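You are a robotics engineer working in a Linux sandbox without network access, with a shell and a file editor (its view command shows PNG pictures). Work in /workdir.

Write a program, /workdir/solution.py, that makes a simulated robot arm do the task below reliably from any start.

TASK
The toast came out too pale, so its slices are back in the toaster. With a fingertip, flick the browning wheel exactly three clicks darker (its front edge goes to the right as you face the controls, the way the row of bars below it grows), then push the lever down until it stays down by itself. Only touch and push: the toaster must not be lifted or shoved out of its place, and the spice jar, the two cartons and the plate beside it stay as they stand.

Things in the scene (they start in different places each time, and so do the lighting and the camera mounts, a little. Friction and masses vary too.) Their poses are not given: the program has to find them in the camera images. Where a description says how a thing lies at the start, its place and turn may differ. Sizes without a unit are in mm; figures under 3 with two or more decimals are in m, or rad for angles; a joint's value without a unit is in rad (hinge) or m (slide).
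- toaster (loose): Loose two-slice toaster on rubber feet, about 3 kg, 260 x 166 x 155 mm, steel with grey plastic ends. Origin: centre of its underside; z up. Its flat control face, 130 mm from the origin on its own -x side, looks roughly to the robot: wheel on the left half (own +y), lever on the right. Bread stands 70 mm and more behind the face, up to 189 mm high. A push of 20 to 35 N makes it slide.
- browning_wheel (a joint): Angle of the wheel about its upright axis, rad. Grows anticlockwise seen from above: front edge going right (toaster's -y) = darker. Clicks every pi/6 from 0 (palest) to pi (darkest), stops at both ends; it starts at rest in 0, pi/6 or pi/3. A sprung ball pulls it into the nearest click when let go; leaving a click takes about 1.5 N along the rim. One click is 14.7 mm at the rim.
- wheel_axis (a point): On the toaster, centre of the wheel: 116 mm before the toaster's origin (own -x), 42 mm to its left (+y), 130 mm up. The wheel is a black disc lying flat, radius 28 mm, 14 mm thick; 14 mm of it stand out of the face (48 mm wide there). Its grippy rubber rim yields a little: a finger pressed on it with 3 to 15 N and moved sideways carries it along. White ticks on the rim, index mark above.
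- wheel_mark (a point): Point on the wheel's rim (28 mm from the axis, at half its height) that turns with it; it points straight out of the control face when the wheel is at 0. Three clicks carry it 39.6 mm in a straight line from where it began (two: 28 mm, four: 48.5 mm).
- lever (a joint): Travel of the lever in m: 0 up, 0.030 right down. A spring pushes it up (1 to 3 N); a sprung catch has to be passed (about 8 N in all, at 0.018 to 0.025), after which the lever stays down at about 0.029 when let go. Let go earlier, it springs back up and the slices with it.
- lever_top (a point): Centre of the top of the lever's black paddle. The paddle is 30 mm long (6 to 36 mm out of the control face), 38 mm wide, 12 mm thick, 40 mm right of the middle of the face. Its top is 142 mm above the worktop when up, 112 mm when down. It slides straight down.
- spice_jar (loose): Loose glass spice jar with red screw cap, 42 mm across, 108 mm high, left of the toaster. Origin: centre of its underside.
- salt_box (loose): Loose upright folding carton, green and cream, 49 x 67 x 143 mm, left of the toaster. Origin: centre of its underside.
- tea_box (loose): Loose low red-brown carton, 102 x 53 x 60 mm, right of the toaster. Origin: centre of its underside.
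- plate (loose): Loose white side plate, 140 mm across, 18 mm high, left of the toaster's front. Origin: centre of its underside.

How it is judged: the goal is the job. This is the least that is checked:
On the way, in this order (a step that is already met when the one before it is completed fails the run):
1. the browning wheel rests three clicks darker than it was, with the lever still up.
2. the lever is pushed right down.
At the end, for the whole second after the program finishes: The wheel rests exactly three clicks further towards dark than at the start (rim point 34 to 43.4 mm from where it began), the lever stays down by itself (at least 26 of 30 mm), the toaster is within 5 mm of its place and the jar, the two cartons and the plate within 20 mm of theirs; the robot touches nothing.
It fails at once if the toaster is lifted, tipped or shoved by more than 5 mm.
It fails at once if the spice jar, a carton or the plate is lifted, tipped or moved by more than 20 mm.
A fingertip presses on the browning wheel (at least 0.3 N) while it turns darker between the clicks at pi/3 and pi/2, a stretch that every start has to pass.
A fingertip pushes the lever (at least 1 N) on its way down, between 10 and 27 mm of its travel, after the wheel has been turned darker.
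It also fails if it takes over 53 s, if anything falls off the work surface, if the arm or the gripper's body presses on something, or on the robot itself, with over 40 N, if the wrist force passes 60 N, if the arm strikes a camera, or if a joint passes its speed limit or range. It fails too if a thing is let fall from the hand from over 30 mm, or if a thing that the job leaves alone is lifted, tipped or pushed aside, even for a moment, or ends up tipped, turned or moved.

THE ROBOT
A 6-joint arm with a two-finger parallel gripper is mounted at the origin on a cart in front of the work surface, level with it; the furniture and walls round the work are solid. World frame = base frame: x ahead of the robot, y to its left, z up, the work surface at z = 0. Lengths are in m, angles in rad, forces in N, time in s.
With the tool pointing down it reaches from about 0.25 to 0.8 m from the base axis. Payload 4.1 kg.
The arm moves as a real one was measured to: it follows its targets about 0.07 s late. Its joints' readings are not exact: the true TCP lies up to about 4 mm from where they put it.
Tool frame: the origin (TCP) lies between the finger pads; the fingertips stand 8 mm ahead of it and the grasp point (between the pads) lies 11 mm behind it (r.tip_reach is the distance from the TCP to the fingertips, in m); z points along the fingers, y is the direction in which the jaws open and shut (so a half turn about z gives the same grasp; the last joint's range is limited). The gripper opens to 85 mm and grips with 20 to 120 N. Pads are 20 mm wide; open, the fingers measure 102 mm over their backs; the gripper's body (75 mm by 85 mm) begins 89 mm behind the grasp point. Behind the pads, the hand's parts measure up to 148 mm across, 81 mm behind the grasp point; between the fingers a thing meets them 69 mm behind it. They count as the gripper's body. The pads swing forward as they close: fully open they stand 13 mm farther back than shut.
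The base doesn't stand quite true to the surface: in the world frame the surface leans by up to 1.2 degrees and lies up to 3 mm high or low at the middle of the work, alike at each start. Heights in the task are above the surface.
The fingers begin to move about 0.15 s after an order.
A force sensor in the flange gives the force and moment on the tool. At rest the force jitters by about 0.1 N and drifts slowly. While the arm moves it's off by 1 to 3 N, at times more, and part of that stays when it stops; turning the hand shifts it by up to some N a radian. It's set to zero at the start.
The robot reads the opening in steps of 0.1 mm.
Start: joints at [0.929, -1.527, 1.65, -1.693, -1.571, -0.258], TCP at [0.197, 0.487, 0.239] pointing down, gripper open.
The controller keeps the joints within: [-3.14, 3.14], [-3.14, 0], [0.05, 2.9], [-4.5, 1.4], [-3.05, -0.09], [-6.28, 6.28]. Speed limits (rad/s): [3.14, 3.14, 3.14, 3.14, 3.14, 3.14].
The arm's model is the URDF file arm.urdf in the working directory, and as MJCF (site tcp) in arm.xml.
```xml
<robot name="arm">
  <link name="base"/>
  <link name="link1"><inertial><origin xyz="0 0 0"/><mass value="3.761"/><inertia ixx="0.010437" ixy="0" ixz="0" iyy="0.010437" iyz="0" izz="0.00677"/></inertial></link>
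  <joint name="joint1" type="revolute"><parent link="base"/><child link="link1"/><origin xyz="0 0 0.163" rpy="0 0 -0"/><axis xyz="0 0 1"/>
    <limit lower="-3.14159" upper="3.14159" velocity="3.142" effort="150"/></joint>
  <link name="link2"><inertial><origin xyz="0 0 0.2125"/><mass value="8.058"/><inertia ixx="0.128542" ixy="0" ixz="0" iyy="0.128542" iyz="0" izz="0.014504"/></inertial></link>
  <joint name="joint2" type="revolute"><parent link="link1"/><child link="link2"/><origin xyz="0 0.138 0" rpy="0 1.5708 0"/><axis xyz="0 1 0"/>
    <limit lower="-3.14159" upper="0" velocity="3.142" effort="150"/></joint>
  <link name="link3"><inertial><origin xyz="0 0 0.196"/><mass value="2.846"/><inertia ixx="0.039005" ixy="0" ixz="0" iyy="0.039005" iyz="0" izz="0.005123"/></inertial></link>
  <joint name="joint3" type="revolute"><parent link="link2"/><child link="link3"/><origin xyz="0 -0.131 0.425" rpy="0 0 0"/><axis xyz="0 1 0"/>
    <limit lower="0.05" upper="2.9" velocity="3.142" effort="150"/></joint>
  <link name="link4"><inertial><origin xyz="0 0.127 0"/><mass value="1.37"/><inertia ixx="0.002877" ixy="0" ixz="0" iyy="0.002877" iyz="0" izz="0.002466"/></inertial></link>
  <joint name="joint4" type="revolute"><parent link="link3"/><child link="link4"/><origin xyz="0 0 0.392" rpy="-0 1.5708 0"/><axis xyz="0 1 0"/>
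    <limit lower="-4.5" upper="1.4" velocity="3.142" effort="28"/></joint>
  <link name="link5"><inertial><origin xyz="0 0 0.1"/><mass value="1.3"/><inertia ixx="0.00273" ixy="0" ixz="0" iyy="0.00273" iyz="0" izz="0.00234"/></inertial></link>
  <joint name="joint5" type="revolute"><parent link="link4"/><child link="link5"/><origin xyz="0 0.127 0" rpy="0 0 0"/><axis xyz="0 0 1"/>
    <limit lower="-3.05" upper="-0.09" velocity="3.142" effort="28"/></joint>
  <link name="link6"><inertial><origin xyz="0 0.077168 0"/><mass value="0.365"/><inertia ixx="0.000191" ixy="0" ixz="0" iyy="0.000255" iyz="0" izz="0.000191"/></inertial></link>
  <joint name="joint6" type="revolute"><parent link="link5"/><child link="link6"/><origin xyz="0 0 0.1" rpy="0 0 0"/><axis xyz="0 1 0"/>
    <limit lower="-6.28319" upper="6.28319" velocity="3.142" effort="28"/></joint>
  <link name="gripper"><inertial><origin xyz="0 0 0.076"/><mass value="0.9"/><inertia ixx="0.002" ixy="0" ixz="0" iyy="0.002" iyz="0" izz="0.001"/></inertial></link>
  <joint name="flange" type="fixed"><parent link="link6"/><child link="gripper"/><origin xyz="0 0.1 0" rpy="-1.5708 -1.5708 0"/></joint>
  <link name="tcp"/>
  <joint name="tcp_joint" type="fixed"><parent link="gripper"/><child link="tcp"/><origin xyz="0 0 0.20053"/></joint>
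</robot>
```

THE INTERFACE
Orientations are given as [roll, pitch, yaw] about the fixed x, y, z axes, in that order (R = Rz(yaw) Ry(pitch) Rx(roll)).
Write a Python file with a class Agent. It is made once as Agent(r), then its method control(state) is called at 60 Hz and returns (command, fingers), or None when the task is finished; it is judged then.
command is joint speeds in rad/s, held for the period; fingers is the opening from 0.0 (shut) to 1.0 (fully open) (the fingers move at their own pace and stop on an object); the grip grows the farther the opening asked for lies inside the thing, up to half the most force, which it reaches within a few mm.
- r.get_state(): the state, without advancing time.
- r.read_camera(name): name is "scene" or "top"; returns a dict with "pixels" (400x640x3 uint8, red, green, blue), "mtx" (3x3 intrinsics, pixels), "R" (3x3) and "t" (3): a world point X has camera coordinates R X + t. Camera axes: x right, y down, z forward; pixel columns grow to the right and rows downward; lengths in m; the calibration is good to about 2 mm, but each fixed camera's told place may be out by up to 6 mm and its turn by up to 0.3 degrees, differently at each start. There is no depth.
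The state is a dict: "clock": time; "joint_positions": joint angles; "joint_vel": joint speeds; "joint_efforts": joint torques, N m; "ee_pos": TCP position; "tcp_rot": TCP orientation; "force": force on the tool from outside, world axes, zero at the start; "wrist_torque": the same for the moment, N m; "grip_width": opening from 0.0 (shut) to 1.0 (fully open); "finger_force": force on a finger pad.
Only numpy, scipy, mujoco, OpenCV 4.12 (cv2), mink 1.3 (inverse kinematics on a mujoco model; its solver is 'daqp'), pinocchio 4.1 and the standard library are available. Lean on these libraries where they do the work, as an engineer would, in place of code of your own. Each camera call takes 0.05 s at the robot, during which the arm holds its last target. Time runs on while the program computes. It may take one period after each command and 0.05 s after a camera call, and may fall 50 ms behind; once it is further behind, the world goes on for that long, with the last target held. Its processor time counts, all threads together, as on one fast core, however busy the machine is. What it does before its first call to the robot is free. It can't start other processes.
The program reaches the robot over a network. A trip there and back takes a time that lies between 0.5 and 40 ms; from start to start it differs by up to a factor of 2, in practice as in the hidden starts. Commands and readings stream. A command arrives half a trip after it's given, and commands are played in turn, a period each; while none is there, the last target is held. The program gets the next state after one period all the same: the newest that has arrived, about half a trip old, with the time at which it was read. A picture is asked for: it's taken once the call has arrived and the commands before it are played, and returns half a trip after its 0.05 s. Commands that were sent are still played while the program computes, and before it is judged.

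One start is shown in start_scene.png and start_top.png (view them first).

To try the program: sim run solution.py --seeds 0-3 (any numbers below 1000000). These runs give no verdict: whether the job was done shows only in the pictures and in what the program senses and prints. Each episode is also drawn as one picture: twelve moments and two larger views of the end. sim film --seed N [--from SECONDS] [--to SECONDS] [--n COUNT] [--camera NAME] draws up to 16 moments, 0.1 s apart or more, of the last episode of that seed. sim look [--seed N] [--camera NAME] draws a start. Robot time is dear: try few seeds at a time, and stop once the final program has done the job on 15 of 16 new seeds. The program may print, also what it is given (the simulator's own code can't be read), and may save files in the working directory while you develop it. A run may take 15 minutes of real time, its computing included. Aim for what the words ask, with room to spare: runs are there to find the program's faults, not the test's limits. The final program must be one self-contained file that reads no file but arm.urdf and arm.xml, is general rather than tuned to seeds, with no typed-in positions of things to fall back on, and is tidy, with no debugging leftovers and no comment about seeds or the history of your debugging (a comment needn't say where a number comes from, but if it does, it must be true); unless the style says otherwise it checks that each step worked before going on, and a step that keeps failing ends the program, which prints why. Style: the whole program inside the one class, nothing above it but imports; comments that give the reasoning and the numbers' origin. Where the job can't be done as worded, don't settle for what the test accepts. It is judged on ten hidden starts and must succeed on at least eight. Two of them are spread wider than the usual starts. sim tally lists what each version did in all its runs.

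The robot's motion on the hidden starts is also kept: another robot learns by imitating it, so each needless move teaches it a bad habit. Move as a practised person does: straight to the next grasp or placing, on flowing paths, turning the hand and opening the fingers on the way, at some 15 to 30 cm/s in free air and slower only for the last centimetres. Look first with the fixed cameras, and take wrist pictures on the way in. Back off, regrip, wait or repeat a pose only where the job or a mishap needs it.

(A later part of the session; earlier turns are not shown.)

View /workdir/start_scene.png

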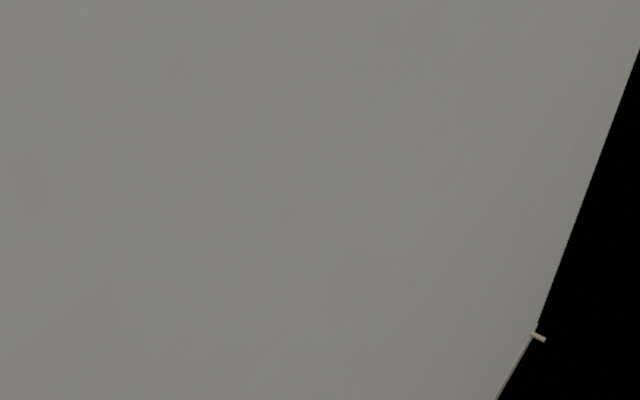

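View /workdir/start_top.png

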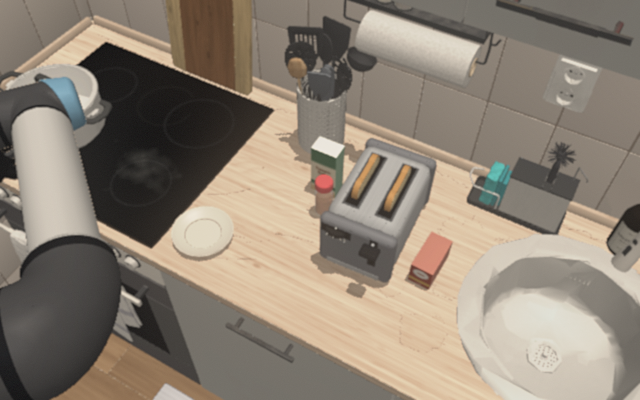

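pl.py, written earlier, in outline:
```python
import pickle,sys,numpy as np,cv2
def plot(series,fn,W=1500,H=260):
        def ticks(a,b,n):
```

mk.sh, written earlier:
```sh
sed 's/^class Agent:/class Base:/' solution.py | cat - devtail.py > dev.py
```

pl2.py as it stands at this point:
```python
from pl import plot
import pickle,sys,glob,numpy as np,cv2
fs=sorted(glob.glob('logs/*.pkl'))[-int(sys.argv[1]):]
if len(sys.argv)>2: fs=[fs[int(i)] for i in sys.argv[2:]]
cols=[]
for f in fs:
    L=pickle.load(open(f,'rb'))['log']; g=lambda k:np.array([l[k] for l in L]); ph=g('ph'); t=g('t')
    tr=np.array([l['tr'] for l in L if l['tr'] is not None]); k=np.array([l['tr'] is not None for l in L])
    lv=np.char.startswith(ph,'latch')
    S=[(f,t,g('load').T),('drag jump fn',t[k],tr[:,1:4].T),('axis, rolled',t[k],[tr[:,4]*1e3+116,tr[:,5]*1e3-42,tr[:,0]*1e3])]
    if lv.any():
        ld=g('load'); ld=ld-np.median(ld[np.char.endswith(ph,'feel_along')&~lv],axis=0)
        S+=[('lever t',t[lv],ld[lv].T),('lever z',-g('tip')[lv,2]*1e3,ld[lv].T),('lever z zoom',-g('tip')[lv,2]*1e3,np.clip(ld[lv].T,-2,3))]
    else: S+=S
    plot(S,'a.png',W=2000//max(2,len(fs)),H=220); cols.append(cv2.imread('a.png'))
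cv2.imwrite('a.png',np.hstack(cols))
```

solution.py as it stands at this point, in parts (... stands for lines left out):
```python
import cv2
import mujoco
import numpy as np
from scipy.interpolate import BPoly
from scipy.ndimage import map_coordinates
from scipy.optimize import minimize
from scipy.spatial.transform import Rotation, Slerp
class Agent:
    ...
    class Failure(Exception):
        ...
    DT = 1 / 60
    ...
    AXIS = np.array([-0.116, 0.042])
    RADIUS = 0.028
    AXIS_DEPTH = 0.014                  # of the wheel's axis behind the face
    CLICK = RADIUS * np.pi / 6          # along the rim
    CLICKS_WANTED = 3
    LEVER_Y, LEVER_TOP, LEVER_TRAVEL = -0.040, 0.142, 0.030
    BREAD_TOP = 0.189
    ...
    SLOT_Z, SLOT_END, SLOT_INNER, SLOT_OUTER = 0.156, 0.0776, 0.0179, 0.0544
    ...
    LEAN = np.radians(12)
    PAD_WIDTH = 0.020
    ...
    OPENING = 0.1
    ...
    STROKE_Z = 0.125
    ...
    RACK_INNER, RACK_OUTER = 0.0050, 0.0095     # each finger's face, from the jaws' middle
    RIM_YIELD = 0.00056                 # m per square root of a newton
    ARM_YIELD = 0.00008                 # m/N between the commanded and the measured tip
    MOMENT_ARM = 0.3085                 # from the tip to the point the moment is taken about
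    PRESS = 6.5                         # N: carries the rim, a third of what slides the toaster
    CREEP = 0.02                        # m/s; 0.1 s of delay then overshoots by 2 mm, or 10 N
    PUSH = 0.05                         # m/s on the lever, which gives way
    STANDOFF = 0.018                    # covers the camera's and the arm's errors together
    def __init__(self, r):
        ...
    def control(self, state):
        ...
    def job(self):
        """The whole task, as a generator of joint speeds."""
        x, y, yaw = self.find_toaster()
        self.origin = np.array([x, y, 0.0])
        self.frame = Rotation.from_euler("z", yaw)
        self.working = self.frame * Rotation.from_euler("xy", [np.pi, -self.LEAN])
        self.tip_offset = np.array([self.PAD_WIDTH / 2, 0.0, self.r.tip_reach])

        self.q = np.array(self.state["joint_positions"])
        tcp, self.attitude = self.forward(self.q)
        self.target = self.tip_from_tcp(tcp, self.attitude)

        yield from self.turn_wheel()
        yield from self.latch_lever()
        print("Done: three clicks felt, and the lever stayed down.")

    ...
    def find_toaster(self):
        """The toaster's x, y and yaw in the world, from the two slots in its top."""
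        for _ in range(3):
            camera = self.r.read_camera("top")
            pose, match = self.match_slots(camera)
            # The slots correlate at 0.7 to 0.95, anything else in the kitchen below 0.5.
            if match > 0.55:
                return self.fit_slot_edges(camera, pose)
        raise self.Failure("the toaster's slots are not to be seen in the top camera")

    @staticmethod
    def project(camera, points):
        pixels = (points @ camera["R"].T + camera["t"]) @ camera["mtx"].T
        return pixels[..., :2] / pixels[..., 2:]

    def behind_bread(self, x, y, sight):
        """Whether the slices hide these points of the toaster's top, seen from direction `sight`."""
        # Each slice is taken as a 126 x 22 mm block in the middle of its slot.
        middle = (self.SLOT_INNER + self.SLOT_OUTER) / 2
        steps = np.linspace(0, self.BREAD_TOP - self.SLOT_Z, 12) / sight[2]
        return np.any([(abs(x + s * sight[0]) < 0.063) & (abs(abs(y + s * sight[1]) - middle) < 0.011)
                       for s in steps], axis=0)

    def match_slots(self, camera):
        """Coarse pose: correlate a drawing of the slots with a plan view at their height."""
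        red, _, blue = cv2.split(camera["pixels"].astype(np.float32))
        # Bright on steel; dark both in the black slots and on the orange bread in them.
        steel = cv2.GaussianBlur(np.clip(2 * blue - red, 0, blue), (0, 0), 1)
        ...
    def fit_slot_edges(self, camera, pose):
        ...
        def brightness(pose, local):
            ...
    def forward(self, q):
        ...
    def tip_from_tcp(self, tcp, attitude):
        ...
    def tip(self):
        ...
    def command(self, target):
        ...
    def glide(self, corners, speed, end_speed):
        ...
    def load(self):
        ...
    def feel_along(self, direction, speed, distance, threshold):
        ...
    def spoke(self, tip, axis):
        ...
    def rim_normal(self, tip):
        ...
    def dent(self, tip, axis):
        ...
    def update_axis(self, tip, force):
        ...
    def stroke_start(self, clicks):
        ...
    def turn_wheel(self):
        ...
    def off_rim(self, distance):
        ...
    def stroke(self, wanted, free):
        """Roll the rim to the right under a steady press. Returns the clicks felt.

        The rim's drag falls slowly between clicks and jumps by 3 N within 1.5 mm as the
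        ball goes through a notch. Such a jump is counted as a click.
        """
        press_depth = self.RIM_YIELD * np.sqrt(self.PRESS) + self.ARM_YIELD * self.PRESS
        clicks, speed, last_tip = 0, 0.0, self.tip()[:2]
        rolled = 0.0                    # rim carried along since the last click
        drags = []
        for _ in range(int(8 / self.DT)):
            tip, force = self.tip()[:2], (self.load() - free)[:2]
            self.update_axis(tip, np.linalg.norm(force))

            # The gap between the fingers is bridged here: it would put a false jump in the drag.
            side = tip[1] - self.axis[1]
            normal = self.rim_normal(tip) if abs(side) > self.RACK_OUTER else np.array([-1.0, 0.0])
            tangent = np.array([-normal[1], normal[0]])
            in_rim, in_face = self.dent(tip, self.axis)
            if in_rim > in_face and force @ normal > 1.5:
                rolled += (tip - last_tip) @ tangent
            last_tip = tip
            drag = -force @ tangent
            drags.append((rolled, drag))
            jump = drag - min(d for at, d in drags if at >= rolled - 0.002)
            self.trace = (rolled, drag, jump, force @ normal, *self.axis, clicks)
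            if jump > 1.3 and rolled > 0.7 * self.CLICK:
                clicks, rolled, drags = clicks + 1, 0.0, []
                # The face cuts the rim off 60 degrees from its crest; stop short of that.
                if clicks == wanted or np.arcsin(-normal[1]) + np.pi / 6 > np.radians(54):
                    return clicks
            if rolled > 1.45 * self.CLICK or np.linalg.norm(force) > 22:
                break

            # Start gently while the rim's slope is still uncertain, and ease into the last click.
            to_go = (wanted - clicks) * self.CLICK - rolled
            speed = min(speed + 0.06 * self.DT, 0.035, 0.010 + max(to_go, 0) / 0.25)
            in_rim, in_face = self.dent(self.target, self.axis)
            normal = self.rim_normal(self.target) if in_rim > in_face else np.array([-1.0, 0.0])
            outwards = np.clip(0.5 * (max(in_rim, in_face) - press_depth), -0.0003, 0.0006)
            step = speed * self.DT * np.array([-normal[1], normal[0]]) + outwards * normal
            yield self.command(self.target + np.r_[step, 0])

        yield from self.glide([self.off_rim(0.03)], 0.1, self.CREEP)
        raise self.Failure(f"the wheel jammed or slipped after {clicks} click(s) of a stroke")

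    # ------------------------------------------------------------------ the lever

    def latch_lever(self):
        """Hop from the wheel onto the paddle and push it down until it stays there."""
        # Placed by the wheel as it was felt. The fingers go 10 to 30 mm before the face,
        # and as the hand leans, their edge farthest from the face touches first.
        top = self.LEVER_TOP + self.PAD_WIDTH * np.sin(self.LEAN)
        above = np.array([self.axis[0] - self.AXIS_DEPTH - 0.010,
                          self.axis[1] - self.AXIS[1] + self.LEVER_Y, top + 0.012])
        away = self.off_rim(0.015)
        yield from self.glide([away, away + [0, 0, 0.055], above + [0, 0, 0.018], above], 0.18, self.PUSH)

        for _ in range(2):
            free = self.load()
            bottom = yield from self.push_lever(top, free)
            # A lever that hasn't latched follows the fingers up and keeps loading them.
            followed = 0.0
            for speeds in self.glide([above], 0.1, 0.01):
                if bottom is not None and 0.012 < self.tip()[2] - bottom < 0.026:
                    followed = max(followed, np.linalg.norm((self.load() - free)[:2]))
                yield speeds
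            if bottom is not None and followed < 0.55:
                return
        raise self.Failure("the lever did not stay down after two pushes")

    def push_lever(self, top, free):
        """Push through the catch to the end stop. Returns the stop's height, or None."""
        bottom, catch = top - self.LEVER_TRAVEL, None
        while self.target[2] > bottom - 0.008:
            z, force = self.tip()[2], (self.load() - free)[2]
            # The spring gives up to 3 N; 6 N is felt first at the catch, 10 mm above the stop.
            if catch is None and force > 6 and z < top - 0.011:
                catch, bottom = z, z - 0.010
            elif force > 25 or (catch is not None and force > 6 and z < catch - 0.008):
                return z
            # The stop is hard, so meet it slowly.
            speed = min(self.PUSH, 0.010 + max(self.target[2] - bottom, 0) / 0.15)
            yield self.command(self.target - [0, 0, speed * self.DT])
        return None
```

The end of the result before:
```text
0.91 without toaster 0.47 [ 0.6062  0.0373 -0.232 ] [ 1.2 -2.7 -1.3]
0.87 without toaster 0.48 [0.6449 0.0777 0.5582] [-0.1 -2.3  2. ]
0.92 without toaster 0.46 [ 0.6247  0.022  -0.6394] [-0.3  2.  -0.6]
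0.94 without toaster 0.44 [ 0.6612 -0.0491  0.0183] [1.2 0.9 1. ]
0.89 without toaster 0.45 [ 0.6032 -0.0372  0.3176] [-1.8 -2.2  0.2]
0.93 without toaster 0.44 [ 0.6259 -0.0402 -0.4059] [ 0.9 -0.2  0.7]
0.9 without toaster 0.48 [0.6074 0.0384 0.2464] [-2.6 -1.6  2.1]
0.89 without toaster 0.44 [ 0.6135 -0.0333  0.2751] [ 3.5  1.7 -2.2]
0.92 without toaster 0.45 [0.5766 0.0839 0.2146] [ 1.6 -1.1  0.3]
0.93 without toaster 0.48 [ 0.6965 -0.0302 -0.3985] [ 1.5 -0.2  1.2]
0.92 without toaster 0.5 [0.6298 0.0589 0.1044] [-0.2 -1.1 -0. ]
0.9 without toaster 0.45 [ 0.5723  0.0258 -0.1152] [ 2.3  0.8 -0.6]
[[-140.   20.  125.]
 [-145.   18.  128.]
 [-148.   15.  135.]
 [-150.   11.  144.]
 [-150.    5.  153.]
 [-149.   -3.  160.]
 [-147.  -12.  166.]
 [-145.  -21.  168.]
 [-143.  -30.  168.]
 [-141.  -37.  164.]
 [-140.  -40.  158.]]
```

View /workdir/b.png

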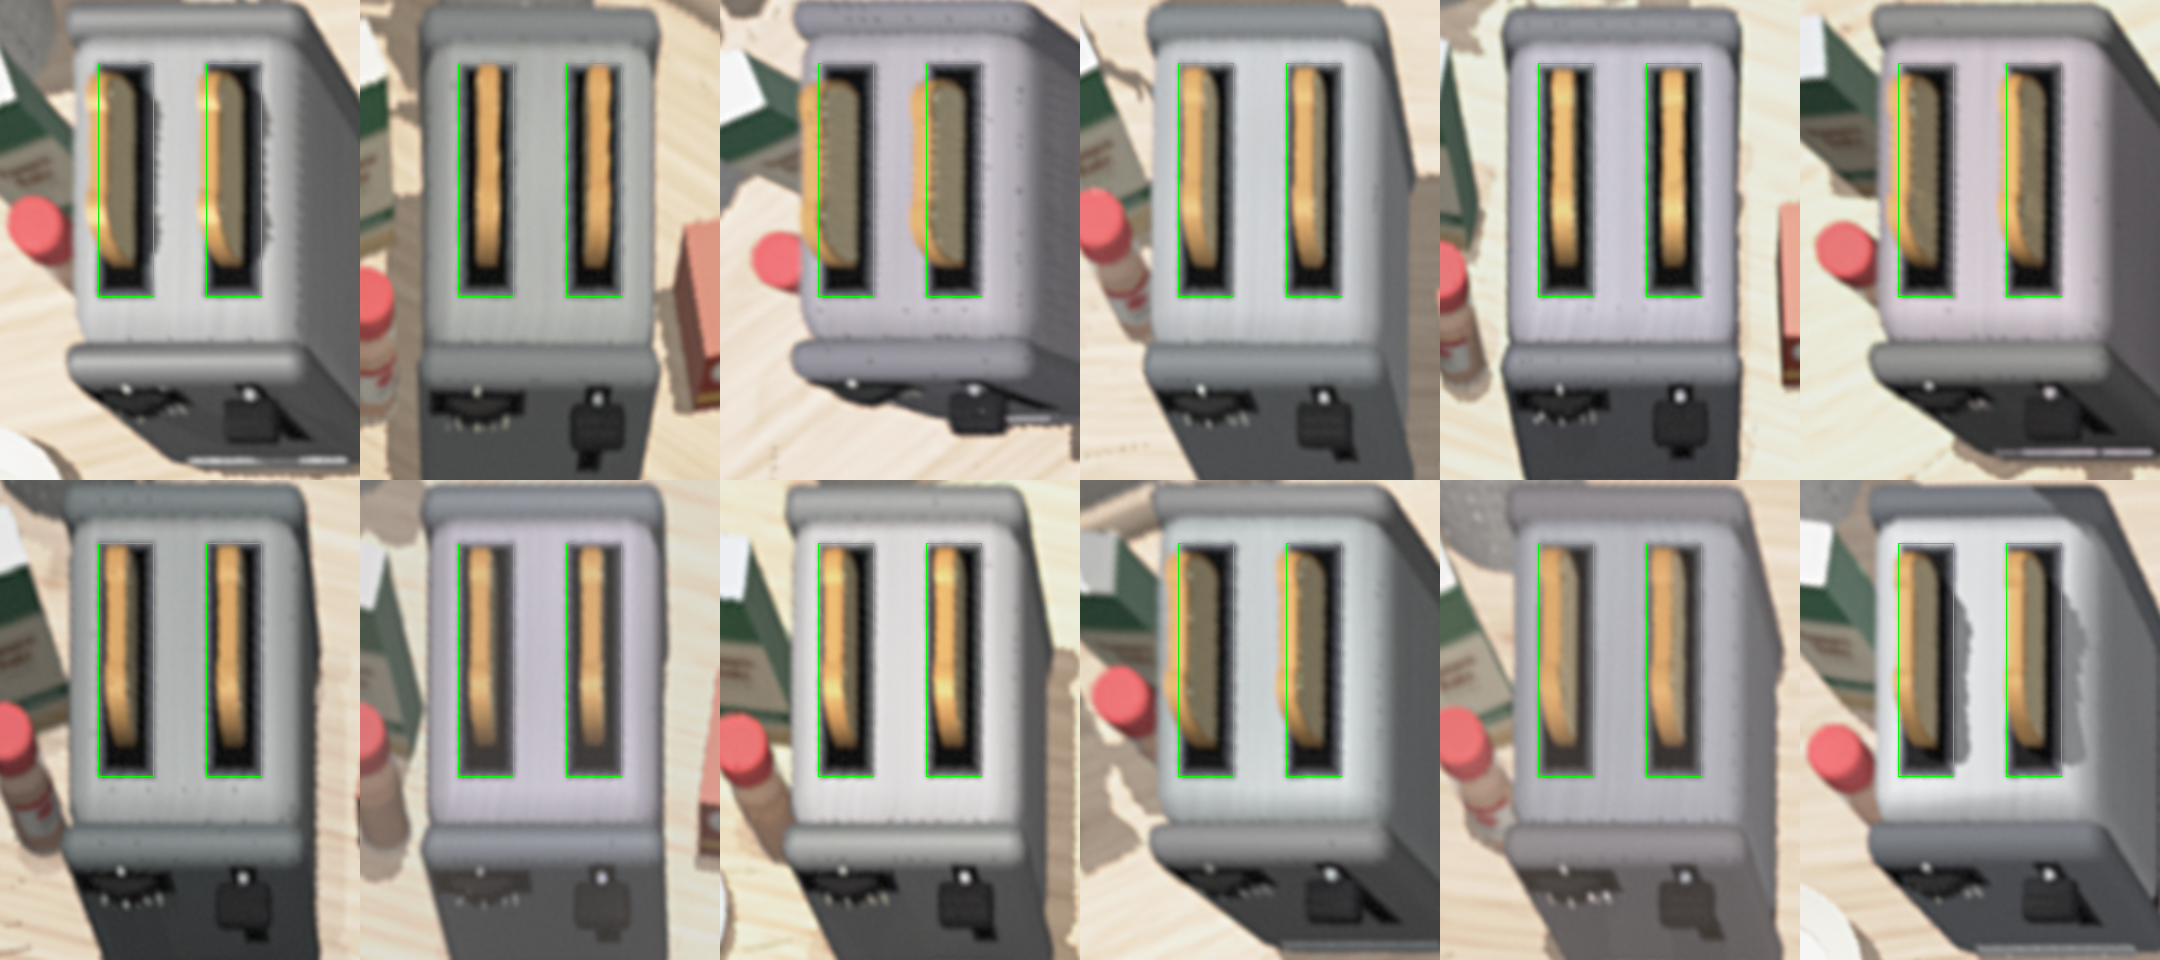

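```bash
cd /workdir; sed -i 's/# The slots correlate at 0.7 to 0.95, anything else in the kitchen below 0.5./# The slots correlate at about 0.9, anything else in the kitchen at 0.5 or so./; s/if match > 0.55:/if match > 0.65:/' solution.py
cat > stress_tail.py <<'E'
    def find_toaster(s):
        p=super().find_toaster(); y=np.degrees(p[2]); s.short=y<-5
        d=(0,-.0107) if abs(y)<5 else (0,.0095) if y>5 else (.006,.010)
        p[:2]+=Rotation.from_euler('z',p[2]).apply([*d,0])[:2]; return p
    def push_lever(s,top,free):
        if s.short:
            s.short=False
            for i,v in enumerate(super().push_lever(top,free)):
                if s.tip()[2]<top-.016: print('short push'); return top-s.LEVER_TRAVEL
                yield v
        print('push'); return (yield from super().push_lever(top,free))
E
sh mk.sh; cat dev.py stress_tail.py > stress.py; sim run stress.py --seeds 0-2; python3 pl2.py 3
```

View /workdir/a.png

```text
seed 0: ran (10.52 s, 0.26 s of it while the program computed)
  peaks (forces smoothed over 0.04 s; joint_speed as a share of its limit): {'wrist_N': 10.97, 'joint_speed': 0.24}
  printed:
    match 0.94
    push
    Done: three clicks felt, and the lever stayed down.
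    1799223839_0597 pose [ 0.661 -0.06 ] yaw 1 axis err mm [-5.  14.5] cpu ms 3.7
seed 1: ran (10.02 s, 0.23 s of it while the program computed)
  peaks (forces smoothed over 0.04 s; joint_speed as a share of its limit): {'wrist_N': 12.29, 'joint_speed': 0.29}
  printed:
    match 0.87
    push
    Done: three clicks felt, and the lever stayed down.
    1799223839_0857 pose [0.64  0.086] yaw 32 axis err mm [  3.  -15.7] cpu ms 3.6
seed 2: ran (9.99 s, 0.33 s of it while the program computed)
  peaks (forces smoothed over 0.04 s; joint_speed as a share of its limit): {'wrist_N': 14.5, 'joint_speed': 0.3}
  printed:
    match 0.91
    short push
    push
    Done: three clicks felt, and the lever stayed down.
    1799223837_0456 pose [0.614 0.046] yaw -13 axis err mm [-13.2 -10.2] cpu ms 2.1
seed 0 drawn, picture: /workdir/pics/film_20_0.png
seed 1 drawn, picture: /workdir/pics/film_20_1.png
seed 2 drawn, picture: /workdir/pics/film_20_2.png
3 run
```

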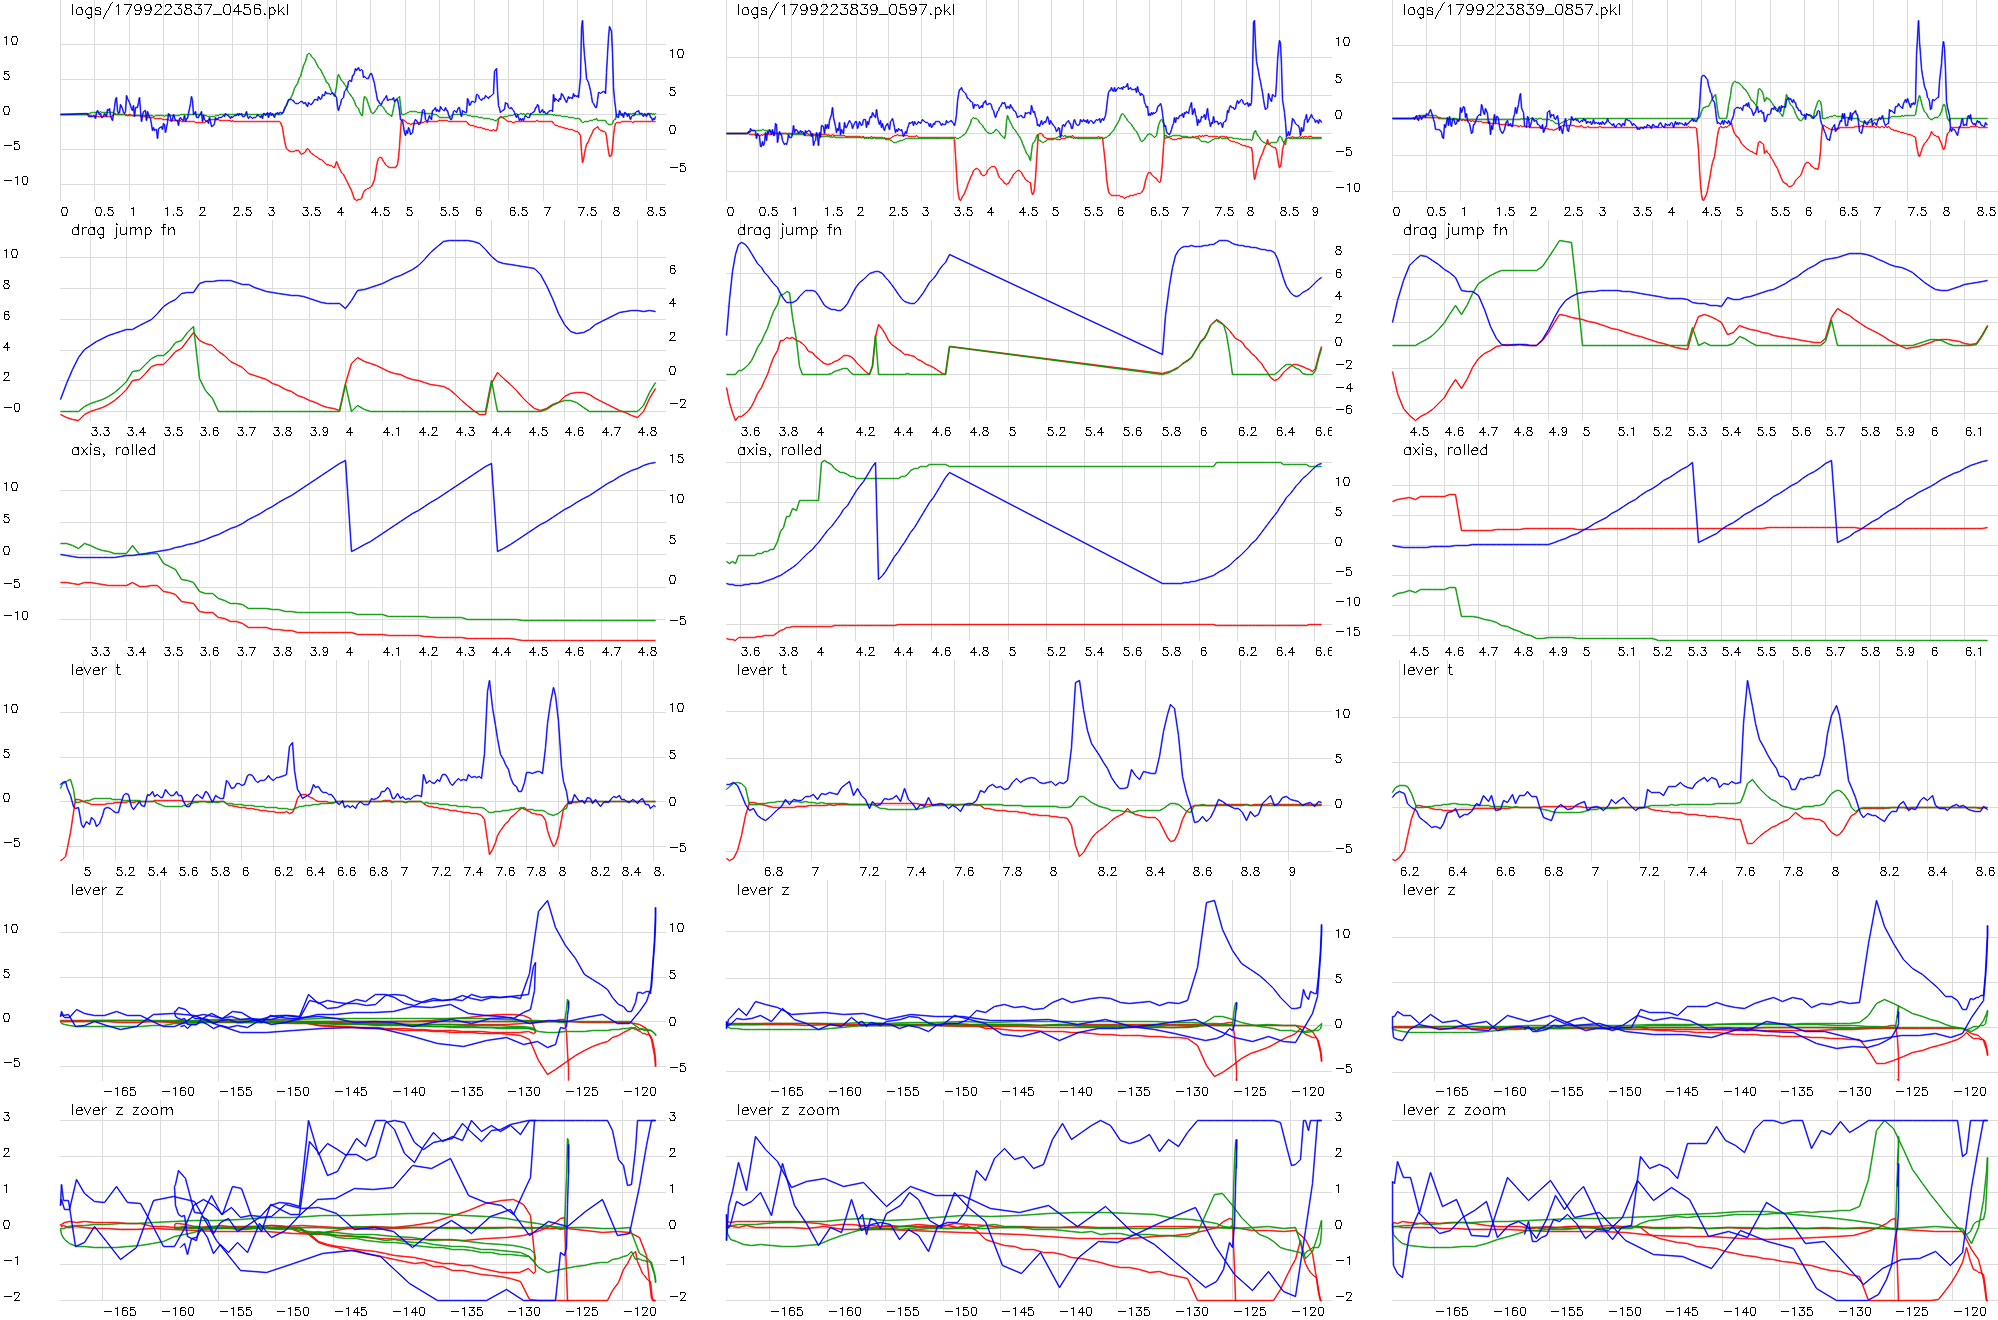

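```bash
cd /workdir; python3 - <<'E'
import pickle,glob,numpy as np
for f in sorted(glob.glob('logs/*.pkl'))[-3:]:
    L=pickle.load(open(f,'rb'))['log']; ph=np.array([l['ph'] for l in L]); z=np.array([l['tip'][2] for l in L]); ld=np.array([l['load'] for l in L])
    push=np.char.find(ph,'push')>=0; free=ld[np.argmax(push)]
    k=(ph=='latch_lever')&(z>.1295)&(z<.1435); print(np.linalg.norm((ld-free)[k,:2],axis=1).round(2))
s=open('solution.py').read()
s=s.replace("            self.trace = (rolled, drag, jump, force @ normal, *self.axis, clicks)\n","")
s=s.replace("z < top - 0.011","z < top - 0.014")
s=s.replace('''                clicks, rolled, drags = clicks + 1, 0.0, []
''','''                print(f"Click felt after {1000 * rolled:.1f} mm of rim.")
                clicks, rolled, drags = clicks + 1, 0.0, []
''')
s=s.replace('''followed < 0.55:
''','''followed < 0.55:
                print(f"Lever pushed {1000 * (top - bottom):.1f} mm to its stop; it stays down.")
''')
s=s.replace('''        print("Done: three clicks felt, and the lever stayed down.")\n''','')
s=s.replace('''            if jump > 1.3 and''','''            # Leaving the notch it starts in feels the same, so a click must also be about due.
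            if jump > 1.3 and''')
s=s.replace('''            if rolled > 1.45 * self''','''            # A click that is long overdue means slip; over 22 N the toaster may start to slide.
            if rolled > 1.45 * self''').replace("over 22 N the","from 20 N the").replace("np.linalg.norm(force) > 22","np.linalg.norm(force) > 20")
s=s.replace('''            in_rim, in_face = self.dent(self.target, self.axis)
''','''            # Follow the rim, or the face if the fingers landed beside the wheel.
            in_rim, in_face = self.dent(self.target, self.axis)
''')
open('solution.py','w').write(s)
E
sim film --seed 2 --camera top --n 12
```

```text
[1.4  0.64 0.55 0.37 0.25 0.15 0.21 0.28 0.31 0.32 0.52 0.49 0.49 0.49
 0.51 0.52 0.52 0.54 0.53]
[0.49 0.49 0.47 0.49 0.49 0.5  0.52 0.51 0.5 ]
[0.54 0.53 0.53 0.53 0.54 0.54 0.53 0.54]
picture: /workdir/pics/part_0_2.png
```

View /workdir/pics/part_0_2.png

```bash
cd /workdir; python3 - <<'E'
import pickle,glob,numpy as np,cv2
from pl import plot
ims=[];S=[]
for f in sorted(glob.glob('logs/*.pkl'))[-3:]:
    D=pickle.load(open(f,'rb')); L=D['log']
    ims.append(np.vstack([cv2.resize(D[k]['pixels'][90:330,240:480,::-1],None,fx=2.5,fy=2.5,interpolation=cv2.INTER_CUBIC) for k in('cam','end')]))
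    ph=np.array([l['ph'] for l in L]); g=lambda k:np.array([l[k] for l in L]); k=np.char.startswith(ph,'latch')
    ld=g('load')[k]; S+=[('ld',g('t')[k],np.clip(ld-ld[-1],-1.5,2.5).T),('z',g('t')[k],g('tip')[k,2])]
cv2.imwrite('b.png',np.hstack(ims)); plot(S,'a.png',H=220)
E
```

View /workdir/b.png

View /workdir/a.png

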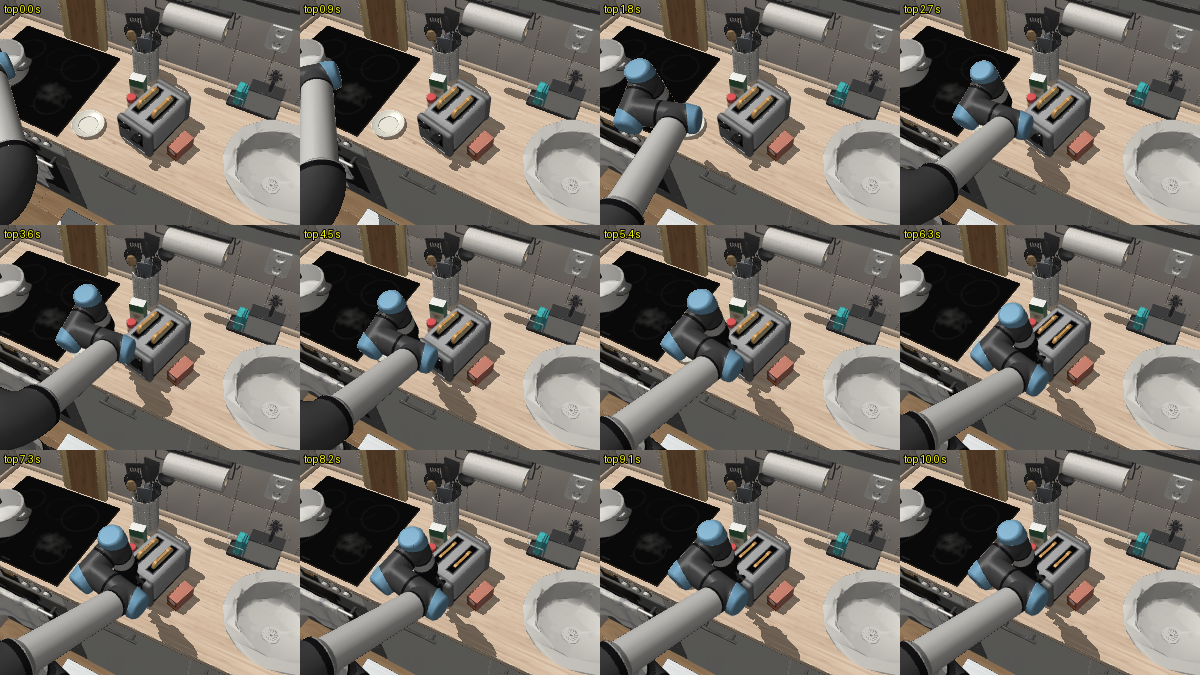

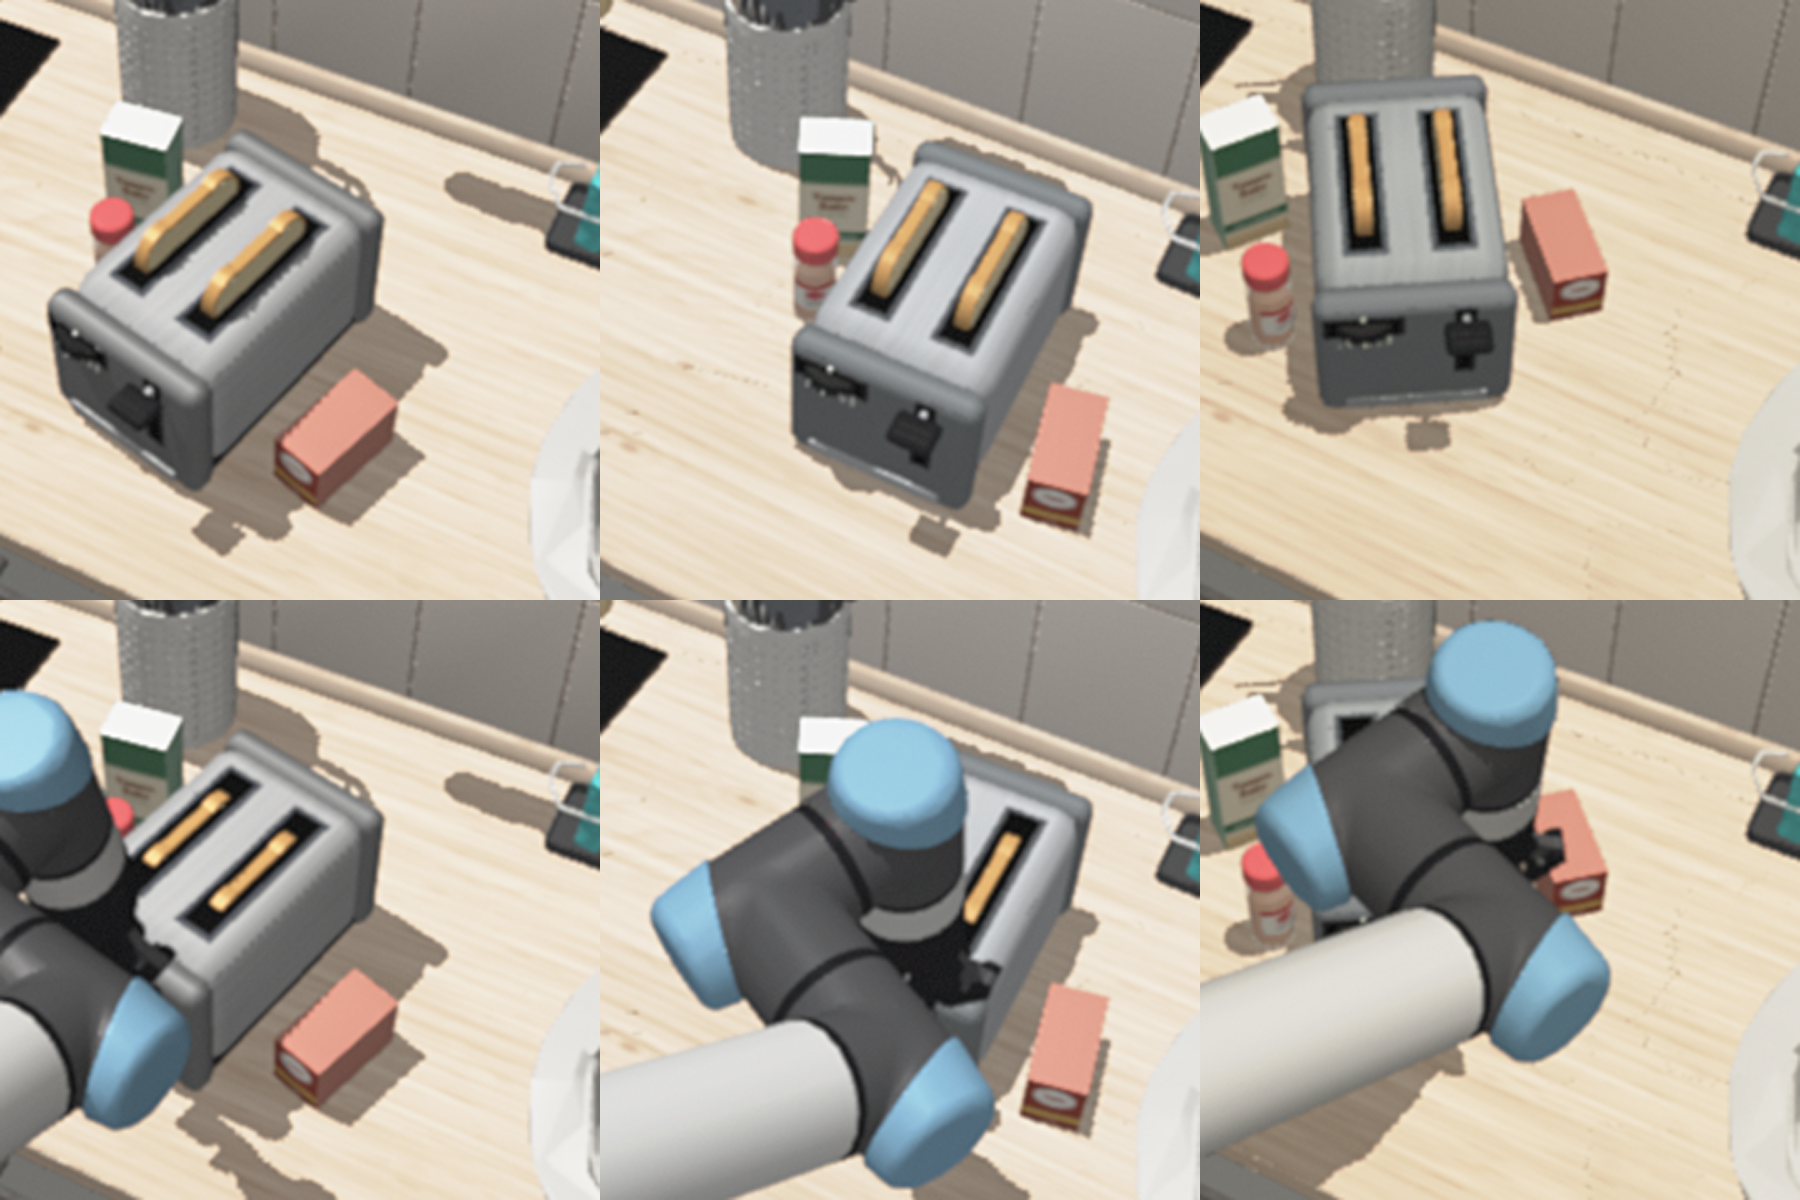

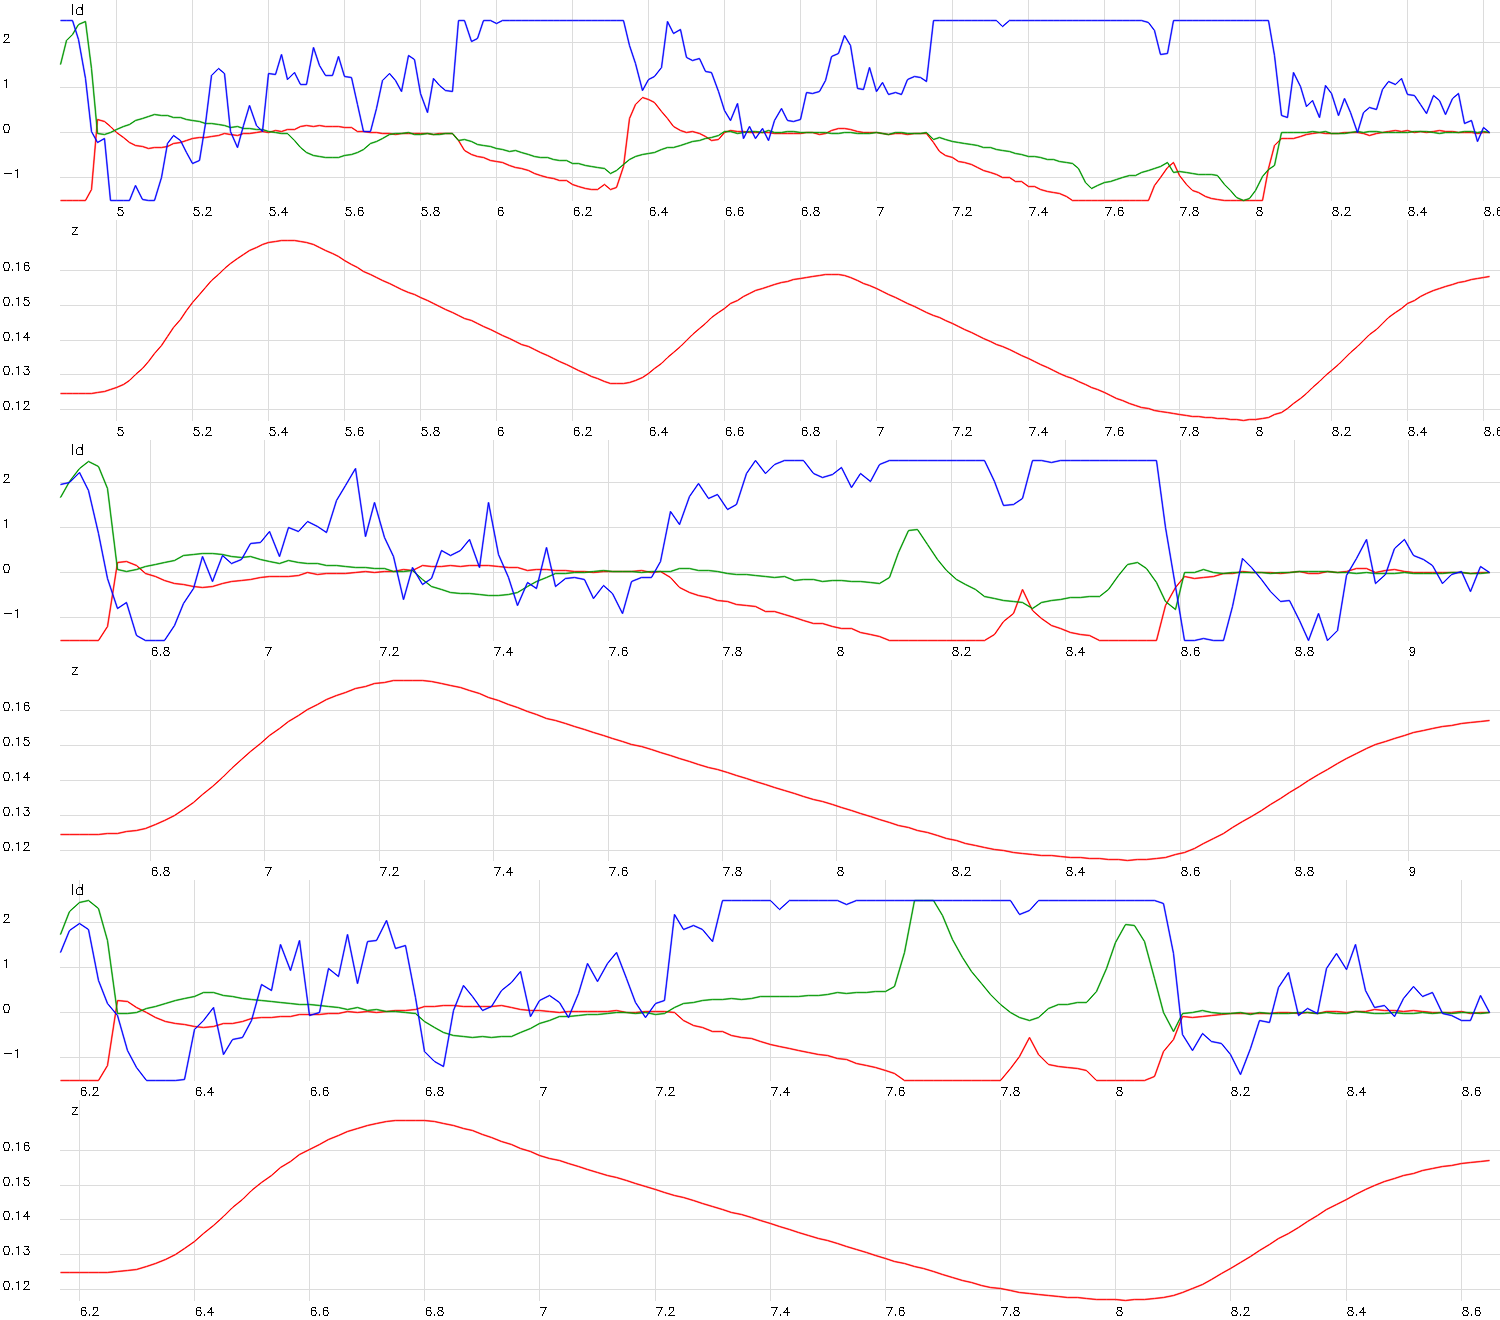

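```bash
cd /workdir; python3 - <<'E'
s=open('solution.py').read()
a=s.index("        for _ in range(2):\n            free = self.load()"); b=s.index("        raise self.Failure(\"the lever did")
s=s[:a]+'''        for _ in range(2):
            bottom = yield from self.push_lever(top)
            lift = []
            for speeds in self.glide([above], 0.1, 0.01):
                lift.append([self.tip()[2], *self.load()[:2]])
                yield speeds
            if bottom is not None and self.stayed_down(np.array(lift), bottom):
                print(f"Lever pushed {1000 * (top - bottom):.1f} mm to its stop; it stays down.")
                return
'''+s[b:]
s=s.replace('''    def push_lever(self, top, free):''','''    @staticmethod
    def stayed_down(lift, bottom):
        """Whether the fingers rose unloaded; `lift` has rows of height and load across them.

        A lever that hasn't latched follows them up and drags at them with up to 1 N,
        against 0.1 N in free air.
        """
        rising = (lift[:, 0] > bottom + 0.010) & (lift[:, 0] < bottom + 0.026)
        drag = np.linalg.norm(lift[rising, 1:] - lift[-5:, 1:].mean(axis=0), axis=1)
        return drag.max(initial=0.0) < 0.25

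    def push_lever(self, top):''')
s=s.replace("bottom, catch = top - self.LEVER_TRAVEL, None","bottom, catch, free = top - self.LEVER_TRAVEL, None, self.load()")
open('solution.py','w').write(s)
import pickle,glob,numpy as np,importlib
from solution import Agent
for f in sorted(glob.glob('logs/*.pkl'))[-3:]:
    L=pickle.load(open(f,'rb'))['log']; k=np.array([l['ph']=='latch_lever' for l in L]); idx=np.where(k)[0]
    for seg in np.split(idx,np.where(np.diff(idx)>1)[0]+1):
        A=np.array([[L[i]['tip'][2],*L[i]['load'][:2]] for i in seg]); r=(A[:,0]>.1275)&(A[:,0]<.1435)
        print(Agent.stayed_down(A,.1175),np.linalg.norm(A[r,1:]-A[-5:,1:].mean(0),axis=1).max().round(2))
E
sim run solution.py --seeds 100-107
```

```text
False 1.57
True 0.06
True 0.04
True 0.03
seed 100: ran (9.82 s, 0.34 s of it while the program computed)
  peaks (forces smoothed over 0.04 s; joint_speed as a share of its limit): {'wrist_N': 10.92, 'joint_speed': 0.27}
  printed:
    Click felt after 14.4 mm of rim.
    Click felt after 14.5 mm of rim.
    Click felt after 14.2 mm of rim.
    Lever pushed 29.3 mm to its stop; it stays down.
seed 101: ran (8.63 s, 0.13 s of it while the program computed)
  peaks (forces smoothed over 0.04 s; joint_speed as a share of its limit): {'wrist_N': 11.76, 'joint_speed': 0.21}
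  printed:
    Click felt after 14.9 mm of rim.
    Click felt after 14.5 mm of rim.
    Click felt after 13.6 mm of rim.
    Lever pushed 28.9 mm to its stop; it stays down.
seed 102: ran (8.38 s, 0.15 s of it while the program computed)
  peaks (forces smoothed over 0.04 s; joint_speed as a share of its limit): {'wrist_N': 10.94, 'joint_speed': 0.31}
  printed:
    Click felt after 15.1 mm of rim.
    Click felt after 15.1 mm of rim.
    Click felt after 13.9 mm of rim.
    Lever pushed 28.4 mm to its stop; it stays down.
seed 103: ran (9.24 s, 0.26 s of it while the program computed)
  peaks (forces smoothed over 0.04 s; joint_speed as a share of its limit): {'wrist_N': 14.33, 'joint_speed': 0.27}
  printed:
    Click felt after 15.2 mm of rim.
    Click felt after 13.9 mm of rim.
    Click felt after 14.4 mm of rim.
    Lever pushed 28.4 mm to its stop; it stays down.
seed 104: ran (9.25 s, 0.22 s of it while the program computed)
  peaks (forces smoothed over 0.04 s; joint_speed as a share of its limit): {'wrist_N': 11.47, 'joint_speed': 0.22}
  printed:
    Click felt after 14.8 mm of rim.
    Click felt after 14.5 mm of rim.
    Click felt after 13.9 mm of rim.
    Lever pushed 29.0 mm to its stop; it stays down.
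seed 105: ran (8.73 s, 0.2 s of it while the program computed)
  peaks (forces smoothed over 0.04 s; joint_speed as a share of its limit): {'wrist_N': 12.23, 'joint_speed': 0.27}
  printed:
    Click felt after 14.9 mm of rim.
    Click felt after 14.6 mm of rim.
    Click felt after 14.2 mm of rim.
    Lever pushed 28.4 mm to its stop; it stays down.
seed 106: ran (8.97 s, 0.24 s of it while the program computed)
  peaks (forces smoothed over 0.04 s; joint_speed as a share of its limit): {'wrist_N': 10.38, 'joint_speed': 0.27}
  printed:
    Click felt after 14.4 mm of rim.
    Click felt after 15.0 mm of rim.
    Click felt after 13.6 mm of rim.
    Lever pushed 28.0 mm to its stop; it stays down.
seed 107: ran (9.66 s, 0.29 s of it while the program computed)
  peaks (forces smoothed over 0.04 s; joint_speed as a share of its limit): {'wrist_N': 10.77, 'joint_speed': 0.31}
  printed:
    Click felt after 14.5 mm of rim.
    Click felt after 15.0 mm of rim.
    Click felt after 13.9 mm of rim.
    Lever pushed 28.6 mm to its stop; it stays down.
seed 100 drawn, picture: /workdir/pics/film_28_100.png
seed 101 drawn, picture: /workdir/pics/film_28_101.png
seed 102 drawn, picture: /workdir/pics/film_28_102.png
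seed 103 drawn, picture: /workdir/pics/film_28_103.png
seed 104 drawn, picture: /workdir/pics/film_28_104.png
seed 105 drawn, picture: /workdir/pics/film_28_105.png
seed 106 drawn, picture: /workdir/pics/film_28_106.png
seed 107 drawn, picture: /workdir/pics/film_28_107.png
8 run
```

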